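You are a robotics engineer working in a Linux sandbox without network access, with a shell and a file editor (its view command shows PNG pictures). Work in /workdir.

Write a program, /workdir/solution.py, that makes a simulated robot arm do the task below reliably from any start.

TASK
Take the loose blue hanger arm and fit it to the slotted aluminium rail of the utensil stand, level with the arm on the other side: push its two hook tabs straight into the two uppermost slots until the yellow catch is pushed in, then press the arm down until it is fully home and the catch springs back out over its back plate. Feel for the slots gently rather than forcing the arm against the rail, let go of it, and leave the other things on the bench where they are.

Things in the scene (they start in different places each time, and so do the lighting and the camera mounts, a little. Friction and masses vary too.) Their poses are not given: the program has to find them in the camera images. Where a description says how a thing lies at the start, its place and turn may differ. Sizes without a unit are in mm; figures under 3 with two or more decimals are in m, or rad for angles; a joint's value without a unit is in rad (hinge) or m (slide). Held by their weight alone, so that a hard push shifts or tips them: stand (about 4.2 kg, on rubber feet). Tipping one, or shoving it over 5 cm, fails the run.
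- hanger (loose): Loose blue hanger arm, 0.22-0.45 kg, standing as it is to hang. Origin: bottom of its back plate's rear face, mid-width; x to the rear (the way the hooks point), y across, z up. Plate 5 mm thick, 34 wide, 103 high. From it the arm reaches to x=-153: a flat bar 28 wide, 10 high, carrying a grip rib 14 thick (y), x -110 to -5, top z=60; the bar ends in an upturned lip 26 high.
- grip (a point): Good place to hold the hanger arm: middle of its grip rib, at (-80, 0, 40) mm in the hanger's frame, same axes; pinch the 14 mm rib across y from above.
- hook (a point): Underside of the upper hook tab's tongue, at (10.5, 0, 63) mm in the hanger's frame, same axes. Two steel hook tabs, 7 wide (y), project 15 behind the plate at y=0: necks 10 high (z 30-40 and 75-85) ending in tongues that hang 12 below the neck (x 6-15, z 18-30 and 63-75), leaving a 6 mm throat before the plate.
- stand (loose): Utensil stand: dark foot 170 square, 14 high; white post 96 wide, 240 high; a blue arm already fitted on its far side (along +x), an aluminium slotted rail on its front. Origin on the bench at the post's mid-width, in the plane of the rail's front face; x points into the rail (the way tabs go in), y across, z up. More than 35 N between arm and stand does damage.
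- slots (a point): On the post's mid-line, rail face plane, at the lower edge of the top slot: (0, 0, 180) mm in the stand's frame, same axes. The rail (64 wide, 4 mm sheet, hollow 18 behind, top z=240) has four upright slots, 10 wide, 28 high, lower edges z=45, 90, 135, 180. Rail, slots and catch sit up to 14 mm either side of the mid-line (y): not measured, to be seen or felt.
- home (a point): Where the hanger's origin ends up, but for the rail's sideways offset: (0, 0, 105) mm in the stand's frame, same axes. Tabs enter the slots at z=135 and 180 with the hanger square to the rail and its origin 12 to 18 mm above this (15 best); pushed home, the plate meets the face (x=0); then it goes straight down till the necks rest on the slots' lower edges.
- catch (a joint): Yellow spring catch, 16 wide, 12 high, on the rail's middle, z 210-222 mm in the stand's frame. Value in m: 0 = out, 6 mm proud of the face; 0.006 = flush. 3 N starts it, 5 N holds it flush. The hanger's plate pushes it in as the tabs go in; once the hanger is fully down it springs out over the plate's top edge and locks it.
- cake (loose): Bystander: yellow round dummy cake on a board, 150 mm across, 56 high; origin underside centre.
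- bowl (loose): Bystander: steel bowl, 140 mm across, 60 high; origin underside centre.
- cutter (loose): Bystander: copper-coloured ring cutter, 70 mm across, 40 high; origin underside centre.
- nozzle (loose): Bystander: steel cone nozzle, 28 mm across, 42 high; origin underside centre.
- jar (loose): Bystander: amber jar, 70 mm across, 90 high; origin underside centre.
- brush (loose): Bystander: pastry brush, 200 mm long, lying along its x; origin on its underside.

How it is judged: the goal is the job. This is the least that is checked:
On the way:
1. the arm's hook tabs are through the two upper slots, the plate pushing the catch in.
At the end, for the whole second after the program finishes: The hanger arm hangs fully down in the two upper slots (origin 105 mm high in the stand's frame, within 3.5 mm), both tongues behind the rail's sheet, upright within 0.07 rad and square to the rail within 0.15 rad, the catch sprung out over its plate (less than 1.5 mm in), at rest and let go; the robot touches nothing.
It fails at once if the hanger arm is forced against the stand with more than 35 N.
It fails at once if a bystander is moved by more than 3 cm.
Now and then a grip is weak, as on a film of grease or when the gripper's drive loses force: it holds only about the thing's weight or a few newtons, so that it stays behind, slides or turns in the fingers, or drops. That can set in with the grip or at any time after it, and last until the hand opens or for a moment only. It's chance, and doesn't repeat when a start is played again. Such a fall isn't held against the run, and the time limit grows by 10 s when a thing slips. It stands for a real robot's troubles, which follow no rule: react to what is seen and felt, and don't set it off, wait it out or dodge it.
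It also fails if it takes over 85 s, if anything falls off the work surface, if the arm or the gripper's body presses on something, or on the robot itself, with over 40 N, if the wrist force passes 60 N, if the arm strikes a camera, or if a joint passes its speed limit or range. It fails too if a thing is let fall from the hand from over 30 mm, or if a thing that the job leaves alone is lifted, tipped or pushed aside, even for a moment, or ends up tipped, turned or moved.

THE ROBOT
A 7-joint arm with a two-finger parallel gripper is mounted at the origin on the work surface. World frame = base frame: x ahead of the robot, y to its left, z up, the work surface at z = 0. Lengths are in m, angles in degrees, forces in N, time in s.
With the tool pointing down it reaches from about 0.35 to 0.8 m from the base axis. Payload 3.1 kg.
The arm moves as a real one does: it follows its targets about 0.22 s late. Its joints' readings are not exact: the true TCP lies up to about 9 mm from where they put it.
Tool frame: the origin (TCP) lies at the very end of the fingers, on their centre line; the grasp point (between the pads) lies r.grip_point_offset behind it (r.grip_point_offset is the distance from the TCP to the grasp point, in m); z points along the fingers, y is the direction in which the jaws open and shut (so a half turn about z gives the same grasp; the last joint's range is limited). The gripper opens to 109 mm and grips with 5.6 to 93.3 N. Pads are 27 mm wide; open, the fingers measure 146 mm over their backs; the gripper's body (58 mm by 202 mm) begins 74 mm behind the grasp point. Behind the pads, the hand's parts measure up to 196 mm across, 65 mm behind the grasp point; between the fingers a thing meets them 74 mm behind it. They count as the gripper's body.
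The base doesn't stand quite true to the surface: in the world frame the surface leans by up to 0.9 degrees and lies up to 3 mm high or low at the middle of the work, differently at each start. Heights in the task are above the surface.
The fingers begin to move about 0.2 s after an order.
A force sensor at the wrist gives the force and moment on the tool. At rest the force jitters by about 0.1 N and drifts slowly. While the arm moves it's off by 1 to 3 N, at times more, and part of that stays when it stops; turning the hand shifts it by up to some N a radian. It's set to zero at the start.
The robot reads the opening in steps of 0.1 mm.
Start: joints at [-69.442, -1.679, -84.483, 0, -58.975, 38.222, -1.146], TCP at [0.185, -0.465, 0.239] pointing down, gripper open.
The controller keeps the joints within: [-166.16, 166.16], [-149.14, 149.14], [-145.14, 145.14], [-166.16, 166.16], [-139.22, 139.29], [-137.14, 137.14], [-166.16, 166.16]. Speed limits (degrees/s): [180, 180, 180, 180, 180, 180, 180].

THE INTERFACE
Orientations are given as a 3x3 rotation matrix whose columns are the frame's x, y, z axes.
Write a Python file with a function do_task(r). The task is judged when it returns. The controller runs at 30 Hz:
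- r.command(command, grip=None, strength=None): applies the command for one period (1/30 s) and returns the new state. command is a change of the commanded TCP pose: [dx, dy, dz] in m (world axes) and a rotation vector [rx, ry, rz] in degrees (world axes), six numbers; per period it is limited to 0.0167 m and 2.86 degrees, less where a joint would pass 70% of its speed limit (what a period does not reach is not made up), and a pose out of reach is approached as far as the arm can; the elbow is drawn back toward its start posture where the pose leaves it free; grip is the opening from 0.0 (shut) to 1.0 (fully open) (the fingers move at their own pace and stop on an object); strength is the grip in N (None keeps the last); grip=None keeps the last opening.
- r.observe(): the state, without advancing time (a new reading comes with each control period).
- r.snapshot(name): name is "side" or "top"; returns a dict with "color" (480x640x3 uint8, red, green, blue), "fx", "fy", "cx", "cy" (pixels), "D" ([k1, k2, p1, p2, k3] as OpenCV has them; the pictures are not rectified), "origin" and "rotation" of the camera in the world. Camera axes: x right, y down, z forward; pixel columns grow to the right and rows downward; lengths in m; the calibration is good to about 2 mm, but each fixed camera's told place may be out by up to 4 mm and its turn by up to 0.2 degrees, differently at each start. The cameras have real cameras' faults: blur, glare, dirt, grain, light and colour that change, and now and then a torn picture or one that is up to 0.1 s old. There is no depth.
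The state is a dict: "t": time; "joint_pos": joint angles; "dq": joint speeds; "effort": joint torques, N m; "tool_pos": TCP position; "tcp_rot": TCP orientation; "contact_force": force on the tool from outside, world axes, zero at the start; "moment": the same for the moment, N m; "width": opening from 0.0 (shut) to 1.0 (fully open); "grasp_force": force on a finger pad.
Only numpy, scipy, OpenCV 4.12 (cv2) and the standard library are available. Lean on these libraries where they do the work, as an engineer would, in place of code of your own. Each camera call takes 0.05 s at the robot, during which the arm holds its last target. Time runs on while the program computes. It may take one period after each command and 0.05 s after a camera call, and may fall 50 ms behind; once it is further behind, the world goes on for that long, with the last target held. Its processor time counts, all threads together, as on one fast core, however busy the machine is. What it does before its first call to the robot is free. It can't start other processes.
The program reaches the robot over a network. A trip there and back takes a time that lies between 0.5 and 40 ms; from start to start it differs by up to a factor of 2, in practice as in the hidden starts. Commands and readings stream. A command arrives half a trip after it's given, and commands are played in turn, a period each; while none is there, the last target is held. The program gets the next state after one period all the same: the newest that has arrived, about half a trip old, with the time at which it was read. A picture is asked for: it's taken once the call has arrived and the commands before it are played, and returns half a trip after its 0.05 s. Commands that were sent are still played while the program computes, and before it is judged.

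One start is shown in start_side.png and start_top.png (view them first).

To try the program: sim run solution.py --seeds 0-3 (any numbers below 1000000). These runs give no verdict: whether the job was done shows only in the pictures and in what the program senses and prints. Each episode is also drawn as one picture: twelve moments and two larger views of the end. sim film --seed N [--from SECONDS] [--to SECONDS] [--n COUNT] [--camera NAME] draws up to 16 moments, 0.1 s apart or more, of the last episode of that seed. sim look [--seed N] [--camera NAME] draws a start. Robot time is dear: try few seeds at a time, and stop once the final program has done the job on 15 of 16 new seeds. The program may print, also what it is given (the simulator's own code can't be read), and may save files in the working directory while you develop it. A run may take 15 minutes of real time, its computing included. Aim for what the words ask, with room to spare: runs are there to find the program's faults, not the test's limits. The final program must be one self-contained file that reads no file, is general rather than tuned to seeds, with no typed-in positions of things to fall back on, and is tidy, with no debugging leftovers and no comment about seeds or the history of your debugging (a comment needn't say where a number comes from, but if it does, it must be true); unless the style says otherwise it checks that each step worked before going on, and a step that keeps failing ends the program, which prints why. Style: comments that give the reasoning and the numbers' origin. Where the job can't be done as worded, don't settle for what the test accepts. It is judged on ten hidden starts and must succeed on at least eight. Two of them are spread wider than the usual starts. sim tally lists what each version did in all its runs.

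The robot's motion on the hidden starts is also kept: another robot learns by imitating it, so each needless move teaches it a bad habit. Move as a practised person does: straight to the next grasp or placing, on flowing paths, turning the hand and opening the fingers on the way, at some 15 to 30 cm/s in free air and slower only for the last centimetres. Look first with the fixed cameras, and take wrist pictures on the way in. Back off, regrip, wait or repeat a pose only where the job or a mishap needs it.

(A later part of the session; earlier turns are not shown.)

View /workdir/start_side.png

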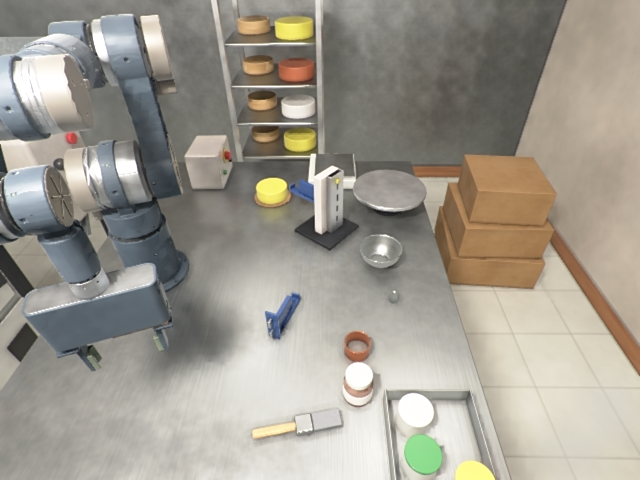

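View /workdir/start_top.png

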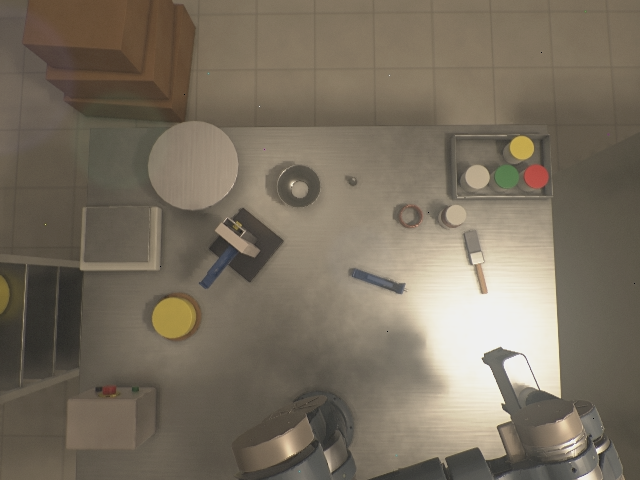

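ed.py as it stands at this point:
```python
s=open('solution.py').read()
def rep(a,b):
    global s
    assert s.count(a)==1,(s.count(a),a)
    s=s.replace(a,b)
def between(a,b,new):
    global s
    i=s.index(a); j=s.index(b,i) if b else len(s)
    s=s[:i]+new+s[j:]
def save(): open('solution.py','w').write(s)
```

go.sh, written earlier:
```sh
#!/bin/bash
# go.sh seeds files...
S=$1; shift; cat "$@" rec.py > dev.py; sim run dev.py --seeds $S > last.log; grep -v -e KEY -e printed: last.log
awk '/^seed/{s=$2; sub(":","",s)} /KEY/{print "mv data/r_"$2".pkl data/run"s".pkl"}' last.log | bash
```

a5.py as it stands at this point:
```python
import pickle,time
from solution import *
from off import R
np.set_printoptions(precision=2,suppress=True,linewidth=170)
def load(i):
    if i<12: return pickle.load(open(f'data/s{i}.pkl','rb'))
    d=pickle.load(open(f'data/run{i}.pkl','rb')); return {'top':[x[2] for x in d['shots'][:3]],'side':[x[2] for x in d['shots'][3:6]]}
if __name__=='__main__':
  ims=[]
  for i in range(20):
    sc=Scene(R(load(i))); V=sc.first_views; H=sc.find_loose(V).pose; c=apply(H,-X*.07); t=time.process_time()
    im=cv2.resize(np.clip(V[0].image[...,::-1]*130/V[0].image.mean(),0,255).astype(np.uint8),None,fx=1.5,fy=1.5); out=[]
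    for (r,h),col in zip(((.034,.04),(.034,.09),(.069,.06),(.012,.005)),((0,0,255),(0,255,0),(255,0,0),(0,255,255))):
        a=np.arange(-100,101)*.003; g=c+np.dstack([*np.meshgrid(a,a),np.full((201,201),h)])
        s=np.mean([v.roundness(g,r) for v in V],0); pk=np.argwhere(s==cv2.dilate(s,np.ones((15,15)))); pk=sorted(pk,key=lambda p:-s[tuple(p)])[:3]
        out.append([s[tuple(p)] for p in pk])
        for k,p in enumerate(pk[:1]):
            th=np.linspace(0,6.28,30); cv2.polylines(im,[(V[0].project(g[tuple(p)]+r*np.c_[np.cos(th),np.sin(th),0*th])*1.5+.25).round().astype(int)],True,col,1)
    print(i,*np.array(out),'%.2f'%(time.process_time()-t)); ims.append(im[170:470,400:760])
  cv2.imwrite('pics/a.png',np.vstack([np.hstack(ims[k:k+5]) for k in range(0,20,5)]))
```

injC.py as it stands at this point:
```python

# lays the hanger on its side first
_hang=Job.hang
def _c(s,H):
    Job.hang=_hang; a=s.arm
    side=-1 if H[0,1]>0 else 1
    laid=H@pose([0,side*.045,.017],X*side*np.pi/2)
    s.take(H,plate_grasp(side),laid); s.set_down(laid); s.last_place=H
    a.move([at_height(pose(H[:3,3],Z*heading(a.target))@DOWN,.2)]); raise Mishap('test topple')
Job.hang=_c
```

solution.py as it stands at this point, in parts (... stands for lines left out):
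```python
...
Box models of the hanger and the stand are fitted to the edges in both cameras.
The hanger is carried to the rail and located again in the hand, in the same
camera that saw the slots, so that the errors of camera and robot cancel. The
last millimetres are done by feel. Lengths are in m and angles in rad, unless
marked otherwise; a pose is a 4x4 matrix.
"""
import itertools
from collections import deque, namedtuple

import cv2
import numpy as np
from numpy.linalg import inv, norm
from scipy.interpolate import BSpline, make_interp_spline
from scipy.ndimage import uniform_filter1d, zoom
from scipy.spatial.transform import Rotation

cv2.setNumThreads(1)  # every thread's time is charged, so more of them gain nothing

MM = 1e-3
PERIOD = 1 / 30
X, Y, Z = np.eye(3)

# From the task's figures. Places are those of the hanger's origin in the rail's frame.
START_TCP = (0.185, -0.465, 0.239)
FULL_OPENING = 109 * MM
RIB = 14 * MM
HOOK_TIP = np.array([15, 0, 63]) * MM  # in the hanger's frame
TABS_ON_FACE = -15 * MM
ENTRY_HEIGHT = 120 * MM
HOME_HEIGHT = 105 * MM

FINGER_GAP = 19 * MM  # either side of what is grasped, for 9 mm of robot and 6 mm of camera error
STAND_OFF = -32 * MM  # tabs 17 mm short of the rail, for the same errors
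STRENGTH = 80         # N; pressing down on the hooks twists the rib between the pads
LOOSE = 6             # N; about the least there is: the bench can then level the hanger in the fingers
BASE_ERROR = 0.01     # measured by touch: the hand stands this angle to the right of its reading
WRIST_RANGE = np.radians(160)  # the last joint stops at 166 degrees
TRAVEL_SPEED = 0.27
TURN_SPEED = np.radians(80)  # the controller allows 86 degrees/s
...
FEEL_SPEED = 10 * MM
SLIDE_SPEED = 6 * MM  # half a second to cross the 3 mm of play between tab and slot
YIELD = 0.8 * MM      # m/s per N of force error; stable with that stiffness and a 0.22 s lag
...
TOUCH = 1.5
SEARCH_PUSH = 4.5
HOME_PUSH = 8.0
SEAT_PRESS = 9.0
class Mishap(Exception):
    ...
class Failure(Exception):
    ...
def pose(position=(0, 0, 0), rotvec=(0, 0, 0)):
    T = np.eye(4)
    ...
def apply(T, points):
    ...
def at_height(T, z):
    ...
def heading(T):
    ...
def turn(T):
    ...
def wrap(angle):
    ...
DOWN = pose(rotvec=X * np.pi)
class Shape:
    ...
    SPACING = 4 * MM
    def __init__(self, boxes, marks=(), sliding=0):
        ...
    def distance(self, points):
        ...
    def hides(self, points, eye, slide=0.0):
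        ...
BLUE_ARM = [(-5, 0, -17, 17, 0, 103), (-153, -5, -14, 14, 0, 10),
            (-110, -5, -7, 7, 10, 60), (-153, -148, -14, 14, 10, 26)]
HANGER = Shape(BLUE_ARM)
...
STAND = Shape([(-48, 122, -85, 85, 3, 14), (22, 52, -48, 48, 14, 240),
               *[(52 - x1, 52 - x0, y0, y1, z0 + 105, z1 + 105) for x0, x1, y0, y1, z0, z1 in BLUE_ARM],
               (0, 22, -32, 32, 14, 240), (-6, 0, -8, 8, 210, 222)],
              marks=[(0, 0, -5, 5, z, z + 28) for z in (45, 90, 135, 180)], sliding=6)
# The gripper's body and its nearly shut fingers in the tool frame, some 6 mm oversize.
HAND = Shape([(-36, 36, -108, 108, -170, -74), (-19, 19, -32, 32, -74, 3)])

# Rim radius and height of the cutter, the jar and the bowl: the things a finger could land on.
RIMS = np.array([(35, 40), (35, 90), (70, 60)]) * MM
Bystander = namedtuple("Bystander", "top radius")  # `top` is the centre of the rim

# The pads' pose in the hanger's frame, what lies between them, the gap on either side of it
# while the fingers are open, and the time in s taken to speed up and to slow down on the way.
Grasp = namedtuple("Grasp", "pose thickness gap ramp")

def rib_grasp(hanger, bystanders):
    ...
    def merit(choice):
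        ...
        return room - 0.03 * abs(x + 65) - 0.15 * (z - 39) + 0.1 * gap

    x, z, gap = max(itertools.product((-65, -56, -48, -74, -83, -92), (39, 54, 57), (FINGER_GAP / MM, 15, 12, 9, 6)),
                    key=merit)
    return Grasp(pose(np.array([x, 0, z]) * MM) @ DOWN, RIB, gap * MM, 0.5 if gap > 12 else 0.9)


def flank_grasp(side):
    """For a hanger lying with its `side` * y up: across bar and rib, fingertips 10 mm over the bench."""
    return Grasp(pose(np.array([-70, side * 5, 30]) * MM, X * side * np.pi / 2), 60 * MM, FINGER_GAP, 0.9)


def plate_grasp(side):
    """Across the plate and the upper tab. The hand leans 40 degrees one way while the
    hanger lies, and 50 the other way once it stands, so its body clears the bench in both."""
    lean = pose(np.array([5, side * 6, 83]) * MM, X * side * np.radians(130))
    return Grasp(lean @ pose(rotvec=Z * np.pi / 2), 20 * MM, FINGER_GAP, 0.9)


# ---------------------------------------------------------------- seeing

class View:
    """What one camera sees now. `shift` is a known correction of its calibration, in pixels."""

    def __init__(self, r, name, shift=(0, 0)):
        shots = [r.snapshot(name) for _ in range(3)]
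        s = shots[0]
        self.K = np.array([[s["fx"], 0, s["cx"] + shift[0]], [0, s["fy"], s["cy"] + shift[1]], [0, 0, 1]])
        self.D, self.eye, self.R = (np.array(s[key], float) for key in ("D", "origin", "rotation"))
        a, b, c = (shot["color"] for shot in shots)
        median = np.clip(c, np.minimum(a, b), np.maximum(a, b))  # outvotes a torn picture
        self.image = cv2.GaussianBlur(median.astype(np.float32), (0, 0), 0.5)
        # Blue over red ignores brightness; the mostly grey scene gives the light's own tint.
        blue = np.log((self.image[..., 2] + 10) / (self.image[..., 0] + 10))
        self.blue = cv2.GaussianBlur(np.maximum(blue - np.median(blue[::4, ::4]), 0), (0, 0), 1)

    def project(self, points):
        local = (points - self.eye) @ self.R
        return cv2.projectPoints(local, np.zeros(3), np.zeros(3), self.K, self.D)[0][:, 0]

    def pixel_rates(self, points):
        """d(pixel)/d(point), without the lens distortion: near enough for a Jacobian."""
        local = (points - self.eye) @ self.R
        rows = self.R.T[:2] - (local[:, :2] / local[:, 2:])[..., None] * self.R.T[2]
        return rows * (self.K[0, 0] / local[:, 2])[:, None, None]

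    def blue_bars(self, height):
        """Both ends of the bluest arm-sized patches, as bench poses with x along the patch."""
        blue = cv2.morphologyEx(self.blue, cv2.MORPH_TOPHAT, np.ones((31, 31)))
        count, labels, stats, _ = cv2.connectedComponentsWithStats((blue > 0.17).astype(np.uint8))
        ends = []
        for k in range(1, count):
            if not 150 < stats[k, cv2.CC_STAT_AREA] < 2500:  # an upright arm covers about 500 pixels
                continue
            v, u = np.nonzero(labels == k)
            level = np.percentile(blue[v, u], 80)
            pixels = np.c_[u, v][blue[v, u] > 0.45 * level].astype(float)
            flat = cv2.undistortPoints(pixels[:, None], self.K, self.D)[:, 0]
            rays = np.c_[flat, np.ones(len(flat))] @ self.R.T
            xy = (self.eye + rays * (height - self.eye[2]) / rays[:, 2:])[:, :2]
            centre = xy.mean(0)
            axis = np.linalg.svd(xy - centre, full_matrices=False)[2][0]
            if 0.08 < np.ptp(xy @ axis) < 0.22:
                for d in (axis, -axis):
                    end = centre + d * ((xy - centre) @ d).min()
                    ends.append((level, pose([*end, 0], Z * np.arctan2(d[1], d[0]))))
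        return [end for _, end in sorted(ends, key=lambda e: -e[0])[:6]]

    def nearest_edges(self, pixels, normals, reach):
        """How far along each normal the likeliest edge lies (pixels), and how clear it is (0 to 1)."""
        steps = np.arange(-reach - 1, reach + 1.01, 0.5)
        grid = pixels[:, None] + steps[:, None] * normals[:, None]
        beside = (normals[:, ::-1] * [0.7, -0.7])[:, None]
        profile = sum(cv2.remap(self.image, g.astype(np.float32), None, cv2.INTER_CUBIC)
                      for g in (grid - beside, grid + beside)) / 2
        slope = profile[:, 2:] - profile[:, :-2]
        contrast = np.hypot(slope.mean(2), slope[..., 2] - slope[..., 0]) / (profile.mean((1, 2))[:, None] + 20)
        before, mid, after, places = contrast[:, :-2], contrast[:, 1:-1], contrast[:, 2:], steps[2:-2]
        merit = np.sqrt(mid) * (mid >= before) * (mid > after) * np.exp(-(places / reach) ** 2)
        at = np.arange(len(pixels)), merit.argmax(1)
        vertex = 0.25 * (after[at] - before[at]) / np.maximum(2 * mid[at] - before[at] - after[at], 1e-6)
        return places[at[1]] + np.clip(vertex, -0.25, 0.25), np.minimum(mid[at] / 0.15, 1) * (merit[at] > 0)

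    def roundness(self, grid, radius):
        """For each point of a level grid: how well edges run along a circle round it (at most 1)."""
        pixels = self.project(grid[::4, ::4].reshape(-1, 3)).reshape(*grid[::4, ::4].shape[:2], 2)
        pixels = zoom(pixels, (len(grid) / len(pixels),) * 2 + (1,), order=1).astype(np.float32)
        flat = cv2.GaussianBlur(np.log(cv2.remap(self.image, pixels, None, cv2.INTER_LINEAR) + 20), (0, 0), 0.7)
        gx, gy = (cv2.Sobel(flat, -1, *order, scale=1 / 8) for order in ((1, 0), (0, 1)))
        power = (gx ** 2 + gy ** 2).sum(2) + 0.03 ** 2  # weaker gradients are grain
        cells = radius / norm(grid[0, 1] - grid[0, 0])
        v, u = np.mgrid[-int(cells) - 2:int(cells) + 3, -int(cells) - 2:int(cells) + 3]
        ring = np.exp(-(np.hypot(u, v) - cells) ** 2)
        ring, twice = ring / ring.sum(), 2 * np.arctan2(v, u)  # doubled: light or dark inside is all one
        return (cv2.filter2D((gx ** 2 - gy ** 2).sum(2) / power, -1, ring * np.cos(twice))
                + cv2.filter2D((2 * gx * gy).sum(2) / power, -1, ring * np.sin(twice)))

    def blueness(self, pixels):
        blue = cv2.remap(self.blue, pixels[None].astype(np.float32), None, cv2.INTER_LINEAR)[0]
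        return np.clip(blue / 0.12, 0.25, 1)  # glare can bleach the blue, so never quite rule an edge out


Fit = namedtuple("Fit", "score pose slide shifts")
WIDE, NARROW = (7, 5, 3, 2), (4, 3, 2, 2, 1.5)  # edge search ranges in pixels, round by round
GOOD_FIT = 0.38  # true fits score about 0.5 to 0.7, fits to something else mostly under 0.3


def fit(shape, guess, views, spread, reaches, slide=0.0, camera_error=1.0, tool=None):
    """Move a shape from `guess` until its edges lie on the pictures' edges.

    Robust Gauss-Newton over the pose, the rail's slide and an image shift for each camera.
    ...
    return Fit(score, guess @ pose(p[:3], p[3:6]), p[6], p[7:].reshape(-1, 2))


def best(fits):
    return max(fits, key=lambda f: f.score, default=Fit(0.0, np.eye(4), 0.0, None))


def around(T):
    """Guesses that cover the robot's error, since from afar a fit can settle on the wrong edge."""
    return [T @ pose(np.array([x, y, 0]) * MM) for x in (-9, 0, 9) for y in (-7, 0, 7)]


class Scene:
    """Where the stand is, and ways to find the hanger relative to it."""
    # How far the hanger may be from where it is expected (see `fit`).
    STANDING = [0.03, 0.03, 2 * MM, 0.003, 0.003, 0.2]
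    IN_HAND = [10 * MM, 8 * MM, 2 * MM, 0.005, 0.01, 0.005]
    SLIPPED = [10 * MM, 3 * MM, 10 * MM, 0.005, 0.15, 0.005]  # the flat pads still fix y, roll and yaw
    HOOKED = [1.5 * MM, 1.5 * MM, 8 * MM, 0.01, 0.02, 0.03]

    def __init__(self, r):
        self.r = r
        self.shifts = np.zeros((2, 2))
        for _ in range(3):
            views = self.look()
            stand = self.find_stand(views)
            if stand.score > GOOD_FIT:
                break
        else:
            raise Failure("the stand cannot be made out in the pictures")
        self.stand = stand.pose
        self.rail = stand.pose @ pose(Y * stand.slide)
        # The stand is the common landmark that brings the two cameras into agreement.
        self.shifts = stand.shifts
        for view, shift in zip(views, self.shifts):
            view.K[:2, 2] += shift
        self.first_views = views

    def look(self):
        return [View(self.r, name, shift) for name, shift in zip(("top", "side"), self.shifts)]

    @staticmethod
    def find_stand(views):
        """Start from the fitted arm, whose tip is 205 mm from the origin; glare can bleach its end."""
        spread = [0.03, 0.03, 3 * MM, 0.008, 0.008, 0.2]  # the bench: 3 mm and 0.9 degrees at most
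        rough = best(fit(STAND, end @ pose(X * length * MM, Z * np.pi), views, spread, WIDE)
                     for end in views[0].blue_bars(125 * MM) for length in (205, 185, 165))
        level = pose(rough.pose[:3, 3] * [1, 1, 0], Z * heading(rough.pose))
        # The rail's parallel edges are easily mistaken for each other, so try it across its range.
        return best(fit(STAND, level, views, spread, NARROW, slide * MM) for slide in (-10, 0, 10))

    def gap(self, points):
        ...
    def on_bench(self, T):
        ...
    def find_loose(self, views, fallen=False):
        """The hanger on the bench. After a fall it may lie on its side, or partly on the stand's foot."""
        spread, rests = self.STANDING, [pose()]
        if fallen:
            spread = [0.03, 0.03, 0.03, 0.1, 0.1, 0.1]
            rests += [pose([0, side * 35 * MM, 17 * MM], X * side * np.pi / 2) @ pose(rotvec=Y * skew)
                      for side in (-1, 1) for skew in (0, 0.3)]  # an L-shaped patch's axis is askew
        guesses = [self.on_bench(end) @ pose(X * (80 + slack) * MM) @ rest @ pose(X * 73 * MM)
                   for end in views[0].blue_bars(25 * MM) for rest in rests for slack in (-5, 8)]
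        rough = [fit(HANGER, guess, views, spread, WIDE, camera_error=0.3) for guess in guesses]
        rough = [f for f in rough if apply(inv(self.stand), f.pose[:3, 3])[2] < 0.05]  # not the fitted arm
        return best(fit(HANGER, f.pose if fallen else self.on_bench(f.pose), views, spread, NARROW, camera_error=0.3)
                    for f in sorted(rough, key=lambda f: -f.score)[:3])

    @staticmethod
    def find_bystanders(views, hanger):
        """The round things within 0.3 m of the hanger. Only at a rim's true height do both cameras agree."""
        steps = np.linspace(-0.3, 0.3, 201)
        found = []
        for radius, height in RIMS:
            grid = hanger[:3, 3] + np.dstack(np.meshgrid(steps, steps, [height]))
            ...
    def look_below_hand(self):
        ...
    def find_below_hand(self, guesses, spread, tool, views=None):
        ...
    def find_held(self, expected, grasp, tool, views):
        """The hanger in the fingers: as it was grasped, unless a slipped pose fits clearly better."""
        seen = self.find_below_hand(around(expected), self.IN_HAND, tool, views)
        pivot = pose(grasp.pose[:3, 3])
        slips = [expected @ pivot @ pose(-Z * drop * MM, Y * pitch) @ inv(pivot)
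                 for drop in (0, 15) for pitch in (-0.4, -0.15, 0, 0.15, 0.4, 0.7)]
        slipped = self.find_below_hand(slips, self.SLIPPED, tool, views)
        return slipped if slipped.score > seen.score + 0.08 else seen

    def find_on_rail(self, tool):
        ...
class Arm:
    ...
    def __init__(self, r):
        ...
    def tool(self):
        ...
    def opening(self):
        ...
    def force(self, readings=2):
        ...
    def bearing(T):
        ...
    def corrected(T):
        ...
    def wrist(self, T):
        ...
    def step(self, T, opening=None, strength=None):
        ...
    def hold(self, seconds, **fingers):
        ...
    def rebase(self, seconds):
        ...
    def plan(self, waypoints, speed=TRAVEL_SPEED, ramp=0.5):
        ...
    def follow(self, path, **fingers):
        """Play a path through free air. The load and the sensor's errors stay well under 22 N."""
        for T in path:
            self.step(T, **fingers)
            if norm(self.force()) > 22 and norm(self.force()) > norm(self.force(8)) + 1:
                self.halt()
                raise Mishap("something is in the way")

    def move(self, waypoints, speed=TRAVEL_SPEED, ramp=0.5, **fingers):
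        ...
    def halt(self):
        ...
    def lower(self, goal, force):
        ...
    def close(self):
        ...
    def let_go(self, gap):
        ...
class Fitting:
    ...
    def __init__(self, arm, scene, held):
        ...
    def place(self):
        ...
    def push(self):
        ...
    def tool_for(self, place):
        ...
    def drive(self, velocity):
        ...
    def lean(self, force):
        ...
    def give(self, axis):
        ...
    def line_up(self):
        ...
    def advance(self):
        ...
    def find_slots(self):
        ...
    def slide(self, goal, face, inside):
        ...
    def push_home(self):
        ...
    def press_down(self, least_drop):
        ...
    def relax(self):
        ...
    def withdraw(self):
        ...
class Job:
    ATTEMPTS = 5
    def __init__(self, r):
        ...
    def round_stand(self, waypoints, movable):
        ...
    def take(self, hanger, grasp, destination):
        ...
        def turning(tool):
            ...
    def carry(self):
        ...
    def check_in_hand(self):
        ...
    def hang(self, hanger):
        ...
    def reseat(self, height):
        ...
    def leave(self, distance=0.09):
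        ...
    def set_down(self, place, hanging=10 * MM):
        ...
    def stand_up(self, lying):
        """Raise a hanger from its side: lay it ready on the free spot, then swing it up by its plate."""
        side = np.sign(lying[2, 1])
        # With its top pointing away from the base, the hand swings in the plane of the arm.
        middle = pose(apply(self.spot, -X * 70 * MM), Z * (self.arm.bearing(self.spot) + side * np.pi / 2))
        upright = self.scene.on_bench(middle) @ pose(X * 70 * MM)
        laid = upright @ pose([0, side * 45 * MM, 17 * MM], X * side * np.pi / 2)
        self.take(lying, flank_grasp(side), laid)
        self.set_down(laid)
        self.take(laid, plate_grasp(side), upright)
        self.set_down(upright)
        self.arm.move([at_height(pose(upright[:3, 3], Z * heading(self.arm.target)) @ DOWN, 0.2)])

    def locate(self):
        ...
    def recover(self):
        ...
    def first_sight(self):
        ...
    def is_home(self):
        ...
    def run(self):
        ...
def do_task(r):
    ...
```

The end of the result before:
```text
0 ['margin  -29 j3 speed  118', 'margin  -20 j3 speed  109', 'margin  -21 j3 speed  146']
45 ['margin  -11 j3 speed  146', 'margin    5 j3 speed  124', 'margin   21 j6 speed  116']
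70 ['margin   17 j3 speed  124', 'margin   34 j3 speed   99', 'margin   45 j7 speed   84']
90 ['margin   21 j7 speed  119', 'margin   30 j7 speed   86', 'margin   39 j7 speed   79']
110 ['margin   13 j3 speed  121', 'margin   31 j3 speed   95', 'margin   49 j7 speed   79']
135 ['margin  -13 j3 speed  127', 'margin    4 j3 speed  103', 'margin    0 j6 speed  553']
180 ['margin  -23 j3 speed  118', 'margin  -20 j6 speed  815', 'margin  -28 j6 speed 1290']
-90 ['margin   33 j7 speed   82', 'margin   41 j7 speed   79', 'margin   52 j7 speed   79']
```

```bash
cd /workdir; python3 - <<'E'
from ed import *
between('''        """Raise a hanger from its side''',"        self.take(lying",'''        """Raise a hanger from its side: lay it ready on a free spot, then swing it up by its plate."""
        side = np.sign(lying[2, 1])
        lie = pose([0, side * 45 * MM, 17 * MM], X * side * np.pi / 2)
        hand = apply(plate_grasp(side).pose @ self.tip, [*HAND.points[::4], *WRIST.points[::4]])
        body = np.vstack([hand, HANGER.points[::4]])

        def merit(place):
            points = np.vstack([apply(place, body), apply(place @ lie, body)])
            gaps = [np.maximum(norm(points[:, :2] - b.top[:2], axis=1) - b.radius, points[:, 2] - b.top[2]).min()
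                    for b in self.bystanders]
            detour = norm(apply(place, MIDDLE) - apply(self.spot, MIDDLE))
            return min(0.06, self.scene.gap(points), *gaps) - 0.1 * detour

        # With the hooks pointing away from the base the forearm's roll makes the swing;
        # across that direction the elbow would run into its stop.
        places = [self.scene.on_bench(pose(rotvec=Z * (self.arm.bearing(self.spot) + aside)) @ pose(X * reach))
                  for aside in np.linspace(-0.3, 0.3, 7) for reach in (0.5, 0.55, 0.6, 0.65)]
        upright = max(places, key=merit)
        laid = upright @ lie
''')
rep("\n# Rim radius","WRIST = Shape([(-80, 80, -100, 100, -450, -280)])  # a generous guess at the wrist's housings\n\n# Rim radius")
rep("HOOK_TIP = np.array([15, 0, 63]) * MM  # in the hanger's frame","HOOK_TIP, MIDDLE = np.array([(15, 0, 63), (-70, 0, 0)]) * MM  # these two in the hanger's frame")
rep("side * 6, 83","side * 6, 82")
rep('''        for T in path:
            self.step(T, **fingers)
''','''        trail = deque([self.tool[:3, 3]], maxlen=round(0.7 / PERIOD))
        for T in path:
            self.step(T, **fingers)
            trail.append(T[:3, 3])
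            if norm(np.array(trail) - self.tool[:3, 3], axis=1).min() > 25 * MM:  # steps were lost at a limit
                self.rebase(0.5)
                raise Mishap("the arm cannot follow its path")
''')
rep("deque([self.tool[:3, 3]], maxlen","deque(np.linspace(self.tool[:3, 3], self.target[:3, 3], 5), maxlen")
save()
E
cat > injD.py <<'E'

# the hanger drops somewhere along the carry
_carry=Job.carry
def _c(s):
    Job.carry=_carry; r=s.arm.r; cmd=r.command; n=[0]; when=30+int(abs(s.spot[0,3])*1e5)%45
    def c(x,grip=None,strength=None):
        n[0]+=1
        if n[0]==when: grip=19/109
        if n[0]==when+6: grip=0; r.command=cmd
        return cmd(x,grip=grip,strength=strength)
    r.command=c; _carry(s)
Job.carry=_c
E
./go.sh 20-23 solution.py trace.py injD.py
```

```text
seed 20: ran (32.52 s, 1.47 s of it while the program computed)
  peaks (forces smoothed over 0.04 s; joint_speed as a share of its limit): {'wrist_N': 11.62, 'joint_speed': 0.35}
      find_loose t=1.1 0.67 [-131.   244.1    0.4] [-107.2    0.     0. ] stand [627.1  90.2  -1.5] 132
      grasp [-65.   0.  39.] 19.0 []
      take t=4.2 w=13.6 [-23.  10. -98.  -0. -48.  23. -48.] [-2.2 -3.2  5.3]
    Mishap: the grip has lost its force.
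      find_below_hand t=7.7 0.01 [-124.1  242.     0. ] [-108.3    0.     0. ] 
      find_loose t=12.2 0.73 [-112.6   96.9    3.8] [-59.2  -0.6   0.3] stand [627.1  90.2  -1.5] 132
      grasp [-65.   0.  39.] 19.0 [array([  84.3, -109.5,   56.1])]
      take t=15.7 w=13.6 [-12.  28. -77.   0. -43.  32. -85.] [-1.8 -4.4  5.4]
      find_below_hand t=18.1 0.66 [-37.5   9.2 119.5] [-0.1  0.   0. ] 
      find_below_hand t=18.1 0.68 [-31.6  -0.5 106.1] [-0.1  1.7  0. ] 
      advance  t=19.7 [-15.8  -0.5 119.9] [ 1.8 -0.2  0.5]
      advance  t=25.9 [ -7.1   1.7 123.4] [ 1.7 -0.4  0.1]
      push_home  t=27.9 [ -0.8   1.6 123.4] [ 7.2 -0.2  0.5]
      press_down  t=29.6 [ -0.6   0.9 109.2] [  5.   -1.6 -13.4]
      find_below_hand t=31.1 0.60 [ -0.4  -0.4 106. ] [ 0.1 -1.   0. ] 
    The hanger is home in the top slots.
seed 21: ran (29.36 s, 1.4 s of it while the program computed)
  peaks (forces smoothed over 0.04 s; joint_speed as a share of its limit): {'wrist_N': 13.78, 'joint_speed': 0.54}
      find_loose t=1.1 0.77 [-309.6  249.9   -0.6] [105.   -0.   -0.1] stand [537.8 233.8   0.9] 119
      grasp [-65.   0.  39.] 19.0 [array([-188.2,   31.1,   43.2])]
      take t=4.5 w=13.6 [-13.  14. -94.  -1. -48.  26. -57.] [-1.5  0.6  1.6]
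    Mishap: the grip has lost its force.
      find_below_hand t=8.9 0.05 [-309.9  233.5    0. ] [101.5   0.   -0. ] 
      find_loose t=13.8 0.72 [-42.   -3.2  14.6] [-1.4 -4.9  0.3] stand [537.8 233.8   0.9] 119
      grasp [-65.   0.  39.] 19.0 []
      take t=18.0 w=13.6 [  9.  27. -77.   4. -44.  34.  70.] [ 0.2 -0.   3.1]
      find_below_hand t=19.7 0.68 [-39.    1.1 119.4] [-0.1 -0.2  0.1] 
      find_below_hand t=19.8 0.70 [-33.8  -1.2 119.8] [-0.1 -2.5  0.1] 
      advance  t=21.2 [-16.4  -0.3 120.2] [ 2.2 -0.  -0.1]
      advance  t=23.2 [ -6.9   4.3 120.6] [ 2.6 -0.5  0.4]
      push_home  t=24.8 [ -1.7   4.3 120.6] [ 7.2 -1.4  0.5]
      press_down  t=26.5 [ -1.8   3.1 105.5] [  8.1  -3.2 -13.7]
      find_below_hand t=28.1 0.61 [ -0.1  -0.1 103. ] [-0.4 -0.3  0. ] 
    The hanger is home in the top slots.
seed 22: ran (28.38 s, 1.09 s of it while the program computed)
  peaks (forces smoothed over 0.04 s; joint_speed as a share of its limit): {'wrist_N': 11.09, 'joint_speed': 0.52}
      find_loose t=1.0 0.64 [-346.   416.1   -0.8] [108.9  -0.    0. ] stand [610.  217.8  -0.7] 135
      grasp [-65.   0.  39.] 19.0 [array([-132.8,   99.7,   41.5]), array([-20.6, 115.6,  90.6])]
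      take t=4.3 w=13.6 [-24.  33. -71.  -1. -41.  35. -88.] [0.6 0.8 3.7]
    Mishap: the grip has lost its force.
      find_below_hand t=8.4 0.03 [-346.8  433.1   -0. ] [109.9  -0.   -0. ] 
      find_loose t=13.3 0.67 [-65.4  99.9   0.7] [20.3  5.7 -0. ] stand [610.  217.8  -0.7] 135
      grasp [-65.   0.  39.] 19.0 []
      take t=17.4 w=13.6 [  9.  27. -79.  -4. -41.  29.  34.] [-0.1  0.6  2.3]
      find_below_hand t=19.3 0.53 [-37.7   6.8 119.7] [-0.   0.1 -0. ] 
      find_below_hand t=19.4 0.60 [-36.5   0.4 104.3] [-0.1  4.9  0. ] 
      advance  t=21.8 [ -6.9  -0.6 119.8] [ 2.6 -0.3 -0.1]
      push_home  t=23.9 [ -0.7  -0.5 119.7] [ 7.2 -0.4  0.8]
      press_down  t=25.5 [ -0.4  -0.8 106.3] [  5.6  -2.5 -13. ]
      find_below_hand t=27.1 0.58 [ -0.8  -0.7 104.2] [ 0.3 -0.7  0.1] 
    The hanger is home in the top slots.
seed 23: ran (3.61 s, 0.5 s of it while the program computed)
  peaks (forces smoothed over 0.04 s; joint_speed as a share of its limit): {'wrist_N': 0.1, 'joint_speed': 0.0}
      find_loose t=0.8 0.24 [227.3 -21.1   2.5] [1.2 0.  0. ] stand [560.1 273.2  -0. ] 138
      find_loose t=1.3 0.24 [227.3 -20.5   2.5] [1.7 0.  0. ] stand [560.1 273.2  -0. ] 138
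      find_loose t=1.9 0.23 [227.1 -20.    2.6] [2.1 0.  0. ] stand [560.1 273.2  -0. ] 138
    Stopped: the loose hanger cannot be made out in the pictures.
seed 20 drawn, picture: /workdir/pics/film_44_20.png
seed 21 drawn, picture: /workdir/pics/film_44_21.png
seed 22 drawn, picture: /workdir/pics/film_44_22.png
4 run
```

```bash
cd /workdir; python3 - <<'E'
from a5 import *
d=load(23);V=[View(R(d),n) for n in('top','side')]
cv2.imwrite('pics/a.png',np.vstack([np.hstack([v.image[...,::-1],np.dstack([v.blue*400]*3)]) for v in V]).clip(0,255).astype(np.uint8))
b=cv2.morphologyEx(V[0].blue, cv2.MORPH_TOPHAT, np.ones((31, 31)));st=cv2.connectedComponentsWithStats((b>.17).astype(np.uint8))[2];print(st[st[:,4]>30])
E
```

View /workdir/pics/a.png

```text
[[     0      0    640    480 306019]
 [   176    244     36     39    466]
 [   573    400     15     25    227]
 [   571    427     10     11     36]
 [   592    434     13     27    158]
 [   574    436      9     17     80]
 [   586    466      9     14     67]]
```

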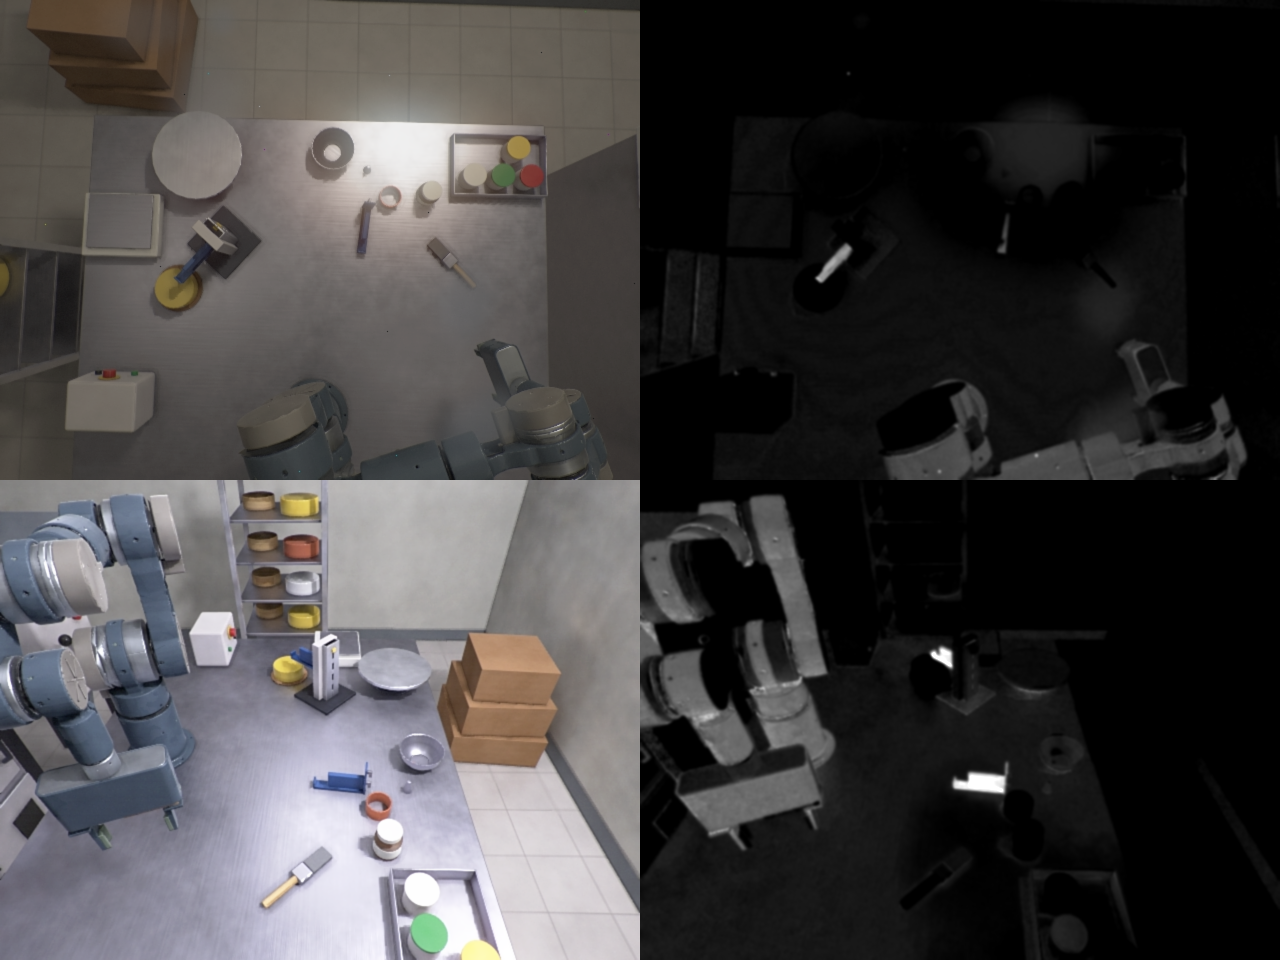

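```bash
cd /workdir; python3 - <<'E'
from ed import *
between("        # Blue over red ignores","    def project",'''        # Blue over red ignores brightness; the mostly grey surroundings give the light's own tint.
        blue = np.log((self.image[..., 2] + 10) / (self.image[..., 0] + 10))
        tint = cv2.resize(median_filter(blue[8::16, 8::16], 7), blue.shape[::-1])
        self.blue = np.maximum(cv2.GaussianBlur(np.maximum(blue - tint, -0.1), (0, 0), 1), 0)

''')
rep("import uniform_filter1d","import median_filter, uniform_filter1d")
between("    def blue_bars","    def nearest_edges",'''    def blue_patches(self, height):
        """The three bluest patches of about an arm's size, as points on the level plane at `height`."""
        blue = cv2.morphologyEx(self.blue, cv2.MORPH_TOPHAT, np.ones((31, 31)))  # drops the bluish robot
        _, labels, stats, _ = cv2.connectedComponentsWithStats((blue > 0.15).astype(np.uint8))
        areas = stats[:, cv2.CC_STAT_AREA]
        patches = []
        for k in np.flatnonzero((areas > 50) & (areas < 2500)):  # from above, a whole arm covers some 500 pixels
            v, u = np.nonzero(labels == k)
            level = np.percentile(blue[v, u], 80)
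            pixels = np.c_[u, v][blue[v, u] > 0.45 * level].astype(float)
            flat = cv2.undistortPoints(pixels[:, None], self.K, self.D)[:, 0]
            rays = np.c_[flat, np.ones(len(flat))] @ self.R.T
            patches.append((level, self.eye + rays * (height - self.eye[2]) / rays[:, 2:]))
        return [points for _, points in sorted(patches, key=lambda patch: -patch[0])[:3]]

    def blue_bars(self, height):
        """Both ends of each long blue patch, as bench poses with x along the patch."""
        for points in self.blue_patches(height):
            centre = points.mean(0) * [1, 1, 0]
            axis = np.linalg.svd(points - points.mean(0), full_matrices=False)[2][0]
            if 0.08 < np.ptp(points @ axis) < 0.22:
                for d in (axis, -axis):
                    yield pose(centre + d * ((points - centre) @ d).min(), Z * np.arctan2(d[1], d[0]))

''')
between("        flat = cv2.GaussianBlur(np.log","        cells =",'''        field = edge_directions(cv2.remap(self.image, pixels, None, cv2.INTER_LINEAR))
''')
between("        ring, twice =","    def blueness",'''        ring = ring / ring.sum() * np.exp(2j * np.arctan2(v, u))
        return cv2.filter2D(field.real, -1, ring.real) + cv2.filter2D(field.imag, -1, ring.imag)

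''')
rep('''class View:
''','''def edge_directions(image):
    """Each pixel's gradient as a complex number of length 0 to 1. Its angle is doubled,
    so that it does not matter which side of an edge is the lighter."""
    smooth = cv2.GaussianBlur(np.log(image + 20), (0, 0), 0.7)
    gx, gy = (cv2.Sobel(smooth, -1, *order, scale=1 / 8) for order in ((1, 0), (0, 1)))
    return ((gx + 1j * gy) ** 2).sum(2) / ((gx ** 2 + gy ** 2).sum(2) + 0.03 ** 2)  # weaker ones are grain


class View:
''')
rep('''def around(T):''','''def sweep(shape, rest, views):
    """Guesses for when glare has spoilt a blue patch's outline: every heading and every shift
    up to 54 mm round each patch in either camera, judged by the directions of the edges.
    `rest` is a pose of the shape on the bench that has its blue part over the origin."""
    fields = [cv2.GaussianBlur(np.dstack([f.real, f.imag]), (0, 0), 0.8)
              for f in (edge_directions(view.image) for view in views)]
    steps = np.arange(-54, 55, 6) * MM
    shifts = np.array(list(itertools.product(steps, steps, [0])))
    every = len(shape.points) // 160
    points, along = shape.points[::every], shape.along[::every]
    for patch in [p for view in views for p in view.blue_patches(0.135 if shape is STAND else 0.03)[:2]]:
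        trials = []
        for yaw in np.radians(np.arange(0, 360, 6)):
            T = pose(patch.mean(0) * [1, 1, 0], Z * yaw) @ rest
            match = 0
            for view, field in zip(views, fields):
                seen = ~shape.hides(points, apply(inv(T), view.eye))
                world = apply(T, points[seen])
                rates = view.pixel_rates(world)
                tangents = np.einsum("nij,nj->ni", rates @ T[:3, :3], along[seen]) @ [1, 1j]
                pixels = view.project(world) + (shifts @ rates.mean(0).T)[:, None]
                found = cv2.remap(field, pixels.astype(np.float32), None, cv2.INTER_LINEAR).view(np.complex64)[..., 0]
                match = match - (found @ np.conj(tangents ** 2 / abs(tangents))).real / abs(tangents).sum()
            trials.append((match.max(), pose(shifts[match.argmax()]) @ T))
        yield from (T for _, T in sorted(trials, key=lambda trial: -trial[0])[:4])


def around(T):''')
rep("GOOD_FIT = 0.38  # true fits score about 0.5 to 0.7, fits to something else mostly under 0.3",'''# True fits score about 0.5 to 0.75 and fits to something else mostly under 0.3,
# but the right thing the wrong way round can reach 0.55.
GOOD_FIT, SURE_FIT = 0.38, 0.57''')
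between("        rough = best(fit(STAND","    def gap(",'''
        def refined(guesses):
            rough = best(fit(STAND, guess, views, spread, WIDE) for guess in guesses).pose
            level = pose(rough[:3, 3] * [1, 1, 0], Z * heading(rough))
            # The rail's parallel edges are easily mistaken for each other, so try it across its range.
            return best(fit(STAND, level, views, spread, NARROW, slide * MM) for slide in (-10, 0, 10))

        seen = refined(end @ pose(X * length * MM, Z * np.pi)
                       for end in views[0].blue_bars(125 * MM) for length in (205, 185, 165))
        return seen if seen.score > SURE_FIT else best([seen, refined(sweep(STAND, pose(-X * 0.15), views))])

''')
between("        spread, rests = self.STANDING","    @staticmethod\n    def find_bys",'''        spread, rests = self.STANDING, [pose(-MIDDLE)]
        if fallen:
            spread = [0.03, 0.03, 0.03, 0.1, 0.1, 0.1]
            rests += [on_side(side) @ pose(-MIDDLE) for side in (-1, 1)]

        def refined(guesses):
            rough = [fit(HANGER, guess, views, spread, WIDE, camera_error=0.3) for guess in guesses]
            rough = [f for f in rough if apply(inv(self.stand), f.pose[:3, 3])[2] < 0.05]  # not the fitted arm
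            starts = [f.pose if fallen else self.on_bench(f.pose) for f in sorted(rough, key=lambda f: -f.score)[:3]]
            return best(fit(HANGER, start, views, spread, NARROW, camera_error=0.3) for start in starts)

        seen = refined(self.on_bench(end) @ pose(X * length * MM) @ rest
                       for end in views[0].blue_bars(25 * MM) for rest in rests for length in (78, 91))
        if seen.score > SURE_FIT:
            return seen
        return best([seen, refined(guess for rest in rests for guess in sweep(HANGER, rest, views))])

''')
rep("lie = pose([0, side * 45 * MM, 17 * MM], X * side * np.pi / 2)","lie = on_side(side)")
rep('''def flank_grasp(side):
    """For a hanger lying with its `side` * y up: across''','''def on_side(side):
    """The pose of a hanger lying with its `side` * y up, over the place where it would stand."""
    return pose([0, side * 35 * MM, 17 * MM], X * side * np.pi / 2)


def flank_grasp(side):
    """For a hanger on its side: across''')
rep("seen.score + 0.08","seen.score + 0.12")
save()
E
cat > a7.py <<'E'
from a5 import *
import solution as S
bb=View.blue_bars;bp=View.blue_patches
for i in range(24):
    d=load(i);View.blue_bars=bb;View.blue_patches=bp;t=time.process_time()
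    sc=Scene(R(d));h=sc.find_loose(sc.first_views);o=['%d h %.2f s %.2f t %.1f'%(i,h.score,sc.find_stand(sc.first_views).score,time.process_time()-t)]
    View.blue_bars=lambda s,h:[]
    for top in (0,1):
        View.blue_patches=lambda s,h:bp(s,h) if (s.eye[2]>1.2)==top else []
        t=time.process_time()
        try:
            s2=Scene(R(d));h2=s2.find_loose(s2.first_views)
            o.append('| rail %.1f hang %.1f %.2f t %.1f'%(norm((s2.rail-sc.rail)[:3,3])*1e3,norm((h2.pose-h.pose)[:3,3])*1e3,h2.score,time.process_time()-t))
        except Failure: o.append('| FAIL')
    print(*o)
E
OMP_NUM_THREADS=1 python3 a7.py
```

```text
0 h 0.64 s 0.65 t 1.3 | rail 0.0 hang 0.0 0.64 t 1.1 | rail 0.1 hang 0.0 0.64 t 1.0
1 h 0.67 s 0.72 t 0.8 | rail 0.0 hang 0.0 0.67 t 1.0 | rail 0.0 hang 0.1 0.67 t 1.0
2 h 0.59 s 0.71 t 1.2 | rail 0.1 hang 0.0 0.59 t 1.0 | rail 0.1 hang 0.1 0.59 t 1.0
3 h 0.71 s 0.67 t 0.9 | rail 0.0 hang 0.0 0.71 t 1.0 | rail 0.1 hang 0.1 0.71 t 1.0
4 h 0.69 s 0.65 t 0.9 | rail 0.0 hang 0.0 0.69 t 1.0 | rail 0.1 hang 0.0 0.69 t 1.0
5 h 0.57 s 0.75 t 1.9 | rail 0.0 hang 0.0 0.57 t 1.0 | rail 0.0 hang 0.0 0.57 t 1.0
6 h 0.69 s 0.70 t 0.9 | rail 0.1 hang 0.1 0.69 t 1.1 | rail 0.1 hang 0.1 0.69 t 1.1
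7 h 0.69 s 0.65 t 1.3 | rail 0.2 hang 0.2 0.69 t 1.0 | rail 0.8 hang 0.8 0.68 t 1.0
8 h 0.66 s 0.69 t 0.9 | rail 0.0 hang 0.1 0.66 t 1.1 | rail 0.0 hang 0.0 0.66 t 1.0
9 h 0.60 s 0.71 t 0.9 | rail 0.1 hang 0.1 0.60 t 1.1 | rail 0.0 hang 0.1 0.60 t 1.1
10 h 0.64 s 0.74 t 1.2 | rail 1.3 hang 1.1 0.64 t 1.0 | rail 0.0 hang 0.1 0.64 t 1.0
11 h 0.62 s 0.72 t 0.9 | rail 0.0 hang 0.1 0.62 t 1.0 | rail 0.1 hang 0.0 0.62 t 1.0
12 h 0.70 s 0.68 t 1.3 | rail 0.1 hang 0.1 0.70 t 1.0 | rail 0.1 hang 0.1 0.70 t 1.0
13 h 0.48 s 0.72 t 1.8 | FAIL | rail 0.0 hang 0.0 0.48 t 1.1
14 h 0.70 s 0.69 t 1.0 | rail 0.1 hang 0.1 0.69 t 1.0 | rail 0.1 hang 0.1 0.69 t 1.0
15 h 0.56 s 0.66 t 2.2 | FAIL | rail 0.0 hang 0.0 0.56 t 1.1
16 h 0.71 s 0.65 t 1.2 | rail 0.0 hang 0.1 0.71 t 1.0 | rail 0.1 hang 0.1 0.71 t 1.0
17 h 0.48 s 0.73 t 2.0 | FAIL | rail 0.0 hang 0.1 0.48 t 1.0
18 h 0.69 s 0.63 t 0.8 | rail 0.1 hang 0.1 0.70 t 1.0 | rail 0.1 hang 0.1 0.69 t 1.0
19 h 0.53 s 0.71 t 1.8 | rail 0.0 hang 0.0 0.53 t 1.0 | rail 0.0 hang 0.0 0.53 t 1.0
20 h 0.66 s 0.68 t 1.2 | rail 0.0 hang 0.0 0.66 t 1.1 | rail 0.0 hang 0.0 0.66 t 1.1
21 h 0.76 s 0.73 t 1.0 | rail 0.0 hang 0.0 0.76 t 1.1 | rail 0.0 hang 0.0 0.76 t 1.1
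22 h 0.63 s 0.72 t 1.0 | rail 0.0 hang 0.0 0.64 t 1.1 | rail 0.1 hang 0.1 0.64 t 1.1
23 h 0.55 s 0.73 t 1.7 | rail 0.0 hang 0.0 0.55 t 1.0 | rail 0.0 hang 514.4 0.20 t 1.1
```

```bash
cd /workdir; python3 - <<'E'
from ed import *
between("    def blue_bars","    def nearest_edges",'''    @cached_property
    def directions(self):
        field = edge_directions(self.image)
        return cv2.GaussianBlur(np.dstack([field.real, field.imag]), (0, 0), 0.8)

''')
rep("from collections import deque, namedtuple\n","from collections import deque, namedtuple\nfrom functools import cached_property\n")
between('''        """The three bluest''',"    @cached_property",'''        """The centres of the three bluest patches of about an arm's size, taken to be at `height`."""
        blue = cv2.morphologyEx(self.blue, cv2.MORPH_TOPHAT, np.ones((31, 31)))  # drops the bluish robot
        _, labels, stats, centres = cv2.connectedComponentsWithStats((blue > 0.15).astype(np.uint8))
        areas = stats[:, cv2.CC_STAT_AREA]
        patches = np.flatnonzero((areas > 50) & (areas < 2500))  # from above, a whole arm covers some 500 pixels
        for k in sorted(patches, key=lambda k: -np.percentile(blue[labels == k], 80))[:3]:
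            ray = self.R @ np.r_[cv2.undistortPoints(centres[k][None, None], self.K, self.D).ravel(), 1]
            yield self.eye + ray * (height - self.eye[2]) / ray[2]

''')
between("def sweep(","def around(T)",'''def sweep(shape, rest, patch, views):
    """Guesses for a shape near a blue patch. Glare can spoil the patch's outline, so every heading
    and every shift up to 54 mm is tried, and judged by the directions of the edges.
    `rest` is a pose of the shape on the bench that has its blue part over the origin."""
    steps = np.arange(-54, 55, 6) * MM
    shifts = np.array(list(itertools.product(steps, steps, [0])))
    every = len(shape.points) // 160
    points, along = shape.points[::every], shape.along[::every]
    scores, poses = [], []
    for yaw in np.linspace(0, 2 * np.pi, 60, endpoint=False):
        T = pose(patch * [1, 1, 0], Z * yaw) @ rest
        match = 0
        for view in views:
            seen = ~shape.hides(points, apply(inv(T), view.eye))
            world = apply(T, points[seen])
            rates = view.pixel_rates(world)
            tangents = np.einsum("nij,nj->ni", rates @ T[:3, :3], along[seen]) @ [1, 1j]
            pixels = view.project(world) + (shifts @ rates.mean(0).T)[:, None]
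            found = cv2.remap(view.directions, pixels.astype(np.float32), None, cv2.INTER_LINEAR)
            wanted = (1j * tangents) ** 2 / abs(tangents)  # across each edge, weighted by its length
            match = match + (found.view(np.complex64)[..., 0] @ wanted.conj()).real / abs(wanted).sum()
        scores.append(match.max())
        poses.append(pose(shifts[match.argmax()]) @ T)
    ranked = np.argsort(scores)[::-1]
    return [poses[k] for k in {*ranked[:3], (ranked[0] + 30) % 60}]  # always try the other way round too


def search(shape, rests, height, views, refine):
    """Go through the blue patches of both cameras until one gives a sure fit; else take the best."""
    fits = []
    for patch in (patch for view in views for patch in view.blue_patches(height)):
        fits.append(refine([guess for rest in rests for guess in sweep(shape, rest, patch, views)]))
        if fits[-1].score > SURE_FIT:
            break
    return best(fits)


''')
between("        seen = refined(end @","    def gap(","        return search(STAND, [pose(-X * 0.15)], 0.135, views, refined)\n\n")
rep('''"""Start from the fitted arm, whose tip is 205 mm from the origin; glare can bleach its end."""''','''"""The stand, found by its fitted arm, which shows about 150 mm behind the rail and 135 mm up."""''')
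between("        seen = refined(self.on_bench","    @staticmethod\n    def find_bys","        return search(HANGER, rests, 0.03, views, refined)\n\n")
save()
E
cat > a7.py <<'E'
from a5 import *
for i in range(24):
    d=load(i);t=time.process_time()
    sc=Scene(R(d));h=sc.find_loose(sc.first_views);L=inv(sc.rail)@h.pose;o='%d h %.2f t %.1f %s %.0f'%(i,h.score,time.process_time()-t,(L[:2,3]*1e3).round(),np.degrees(heading(L)))
    try:
        d=pickle.load(open(f'data/run{i}.pkl','rb'));N=d['notes'];F=[f for f in N['fits'] if f[0]=='find_near']
        if F: f=F[0]; exp=f[2][0]
        else: f=N['fits'][-3]; exp=f[2][0][len(f[2][0])//2]
        ev={e[0]:e[2] for e in N['ev']}; err=np.array([ev['push_home'][0],ev['push_home'][1],ev['press_down'][2]-.1046]);tool=f[2][-1]
        sc.rail=N['rail'];sc.shifts=N['shifts'];sc.r=R({'side':[x[2] for x in d['shots'][f[3]-3:f[3]]]})
        s=sc.find_held(exp,rib_grasp(exp,[]),tool,sc.look_below_hand()); e=(inv(sc.rail)@s.pose-inv(sc.rail)@tool@N['held'])[:3,3]+err
        wrong=sc.find_on_rail(tool)
        sc.r=R({'side':[x[2] for x in d['shots'][-3:]]})
        o+=' held %.2f %s %s %s'%(s.score,(e*1e3).round(1),wrong,sc.find_on_rail(N['fits'][-1][2][-1]))
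    except (FileNotFoundError,KeyError,TypeError): pass
    print(o)
E
OMP_NUM_THREADS=1 python3 a7.py
cat > injC.py <<'E'

# lays the hanger on its side first
_hang=Job.hang
def _c(s,H):
    Job.hang=_hang; a=s.arm
    side=-1 if H[0,1]>0 else 1
    U=s.scene.on_bench(pose(rotvec=Z*-.4)@pose(X*.56,Z*.3)); s.take(H,_rg(H,[]),U); s.set_down(U)
    laid=U@on_side(side)
    s.take(U,plate_grasp(side),laid); s.set_down(laid); s.last_place=U
    a.move([at_height(pose(U[:3,3],Z*heading(a.target))@DOWN,.2)]); raise Mishap('test topple')
Job.hang=_c
E
./go.sh 12 solution.py trace.py injC.py
```

```text
0 h 0.64 t 0.8 [-187.   99.] -61 held 0.66 [-0.4  0.1  0.7] 0.11637017202439685 0.10399809953250329
1 h 0.67 t 0.7 [-157.  330.] -133 held 0.60 [ 0.9 -2.7  0.4] None 0.1064907981767523
2 h 0.59 t 0.9 [-148.  258.] 35 held 0.61 [1.2 1.3 1.7] None 0.10537782228651418
3 h 0.71 t 0.9 [-142.  368.] 59 held 0.54 [-0.3  1.7  2.6] 0.11382777314536979 0.10473720671955086
4 h 0.69 t 0.8 [-249.  222.] 118 held 0.64 [ 1.6  0.2 -1. ] 0.11392450959317939 0.10191826098834043
5 h 0.57 t 1.4 [-304.  269.] 77 held 0.61 [ 1.   0.7 -0.7] 0.11840742192956559 0.10361464445800916
6 h 0.69 t 0.8 [-239.    7.] -150 held 0.63 [0.8 2.  1.1] 0.11809245816179151 0.10064378153354503
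7 h 0.69 t 0.9 [-83. 328.] 162 held 0.72 [-1.7  4.6  3.3] 0.1101621324500529 0.10269285190836308
8 h 0.66 t 0.8 [-194.  169.] -105
9 h 0.60 t 0.9 [-234.  329.] 57
10 h 0.64 t 0.7 [-243.  200.] -136
11 h 0.62 t 0.8 [-207.  337.] 102 held 0.59 [ 2.3 -4.4 -0.7] None 0.10569284052274366
seed 12: ran (64.7 s, 2.67 s of it while the program computed)
  peaks (forces smoothed over 0.04 s; joint_speed as a share of its limit): {'wrist_N': 18.53, 'joint_speed': 0.43}
      find_loose t=1.1 0.70 [-206.   186.1   -0.1] [-49.1  -0.   -0. ] stand [640.  184.1  -0.5] 122
      take t=4.6 w=13.6 [-15.  23. -83.  -0. -44.  29. -88.] [ 1.1 -0.   2.1]
      set_down t=10.2 w=52.0 [-26.  -0. -95.  -0. -56.  29. -20.] [ 0.4 -0.5  0.4]
      take t=13.2 w=18.7 [ 14.  27. -93. -47. -50.  34. -54.] [0.9 0.8 1.9]
      set_down t=19.0 w=57.9 [ -53.   52.  -47.   28.  -45.   66. -135.] [1.1 0.  0.6]
    Mishap: test topple.
      find_below_hand t=21.8 0.31 [-274.2  322.3   -0.5] [-125.5    0.     0. ] 
      find_loose t=25.9 0.64 [-241.3  302.7   13.5] [-128.    -0.2   86. ] stand [640.  184.1  -0.5] 122
      take t=29.3 w=59.5 [ -21.    6. -105.   -4.  -48.   18.  -14.] [-0.   0.2  2.3]
      set_down t=34.6 w=98.4 [-26.  -2. -99.  -0. -56.  27.   0.] [-0.  -0.1  0.7]
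      take t=37.6 w=19.2 [-58.  37. -78.  33. -47.  42.  49.] [-0.   0.3  0.6]
      set_down t=43.3 w=57.9 [ 13.  40. -66. -39. -51.  56. 128.] [-0.5  0.5  0.9]
      find_below_hand t=44.7 0.48 [-277.1  350.6   -0.3] [-148.9   -0.     0. ] 
      find_loose t=49.0 0.60 [-274.7  348.9   -1.1] [-148.3   -0.1    0.9] stand [640.  184.1  -0.5] 122
      grasp [-65.   0.  39.] 19.0 []
      take t=51.9 w=13.6 [ -27.    5. -104.    1.  -50.   20.   -1.] [ 0.1 -1.  -0.5]
      find_below_hand t=55.3 0.59 [-32.1   3.3 120.1] [-0.1  0.1  0. ] 
      find_below_hand t=55.4 0.59 [-30.6   0.9 114.6] [-0.1  1.6  0. ] 
      advance  t=57.9 [ -3.7  -0.5 119.9] [ 1.6 -0.4 -0. ]
      push_home  t=60.0 [  2.5  -0.5 119.8] [7.3 0.1 0.5]
      press_down  t=61.7 [  2.4  -1.1 104.3] [  6.8  -2.8 -12.7]
      find_below_hand t=63.3 0.52 [ -0.4  -0.7 104.9] [-0.1 -0.5  0. ] 
    The hanger is home in the top slots.
seed 12 drawn, picture: /workdir/pics/film_45_12.png
1 run
Traceback (most recent call last):
  File "/workdir/a7.py", line 8, in <module>
    else: f=N['fits'][-3]; exp=f[2][0][len(f[2][0])//2]
            ~~~~~~~~~^^^^
IndexError: list index out of range
```

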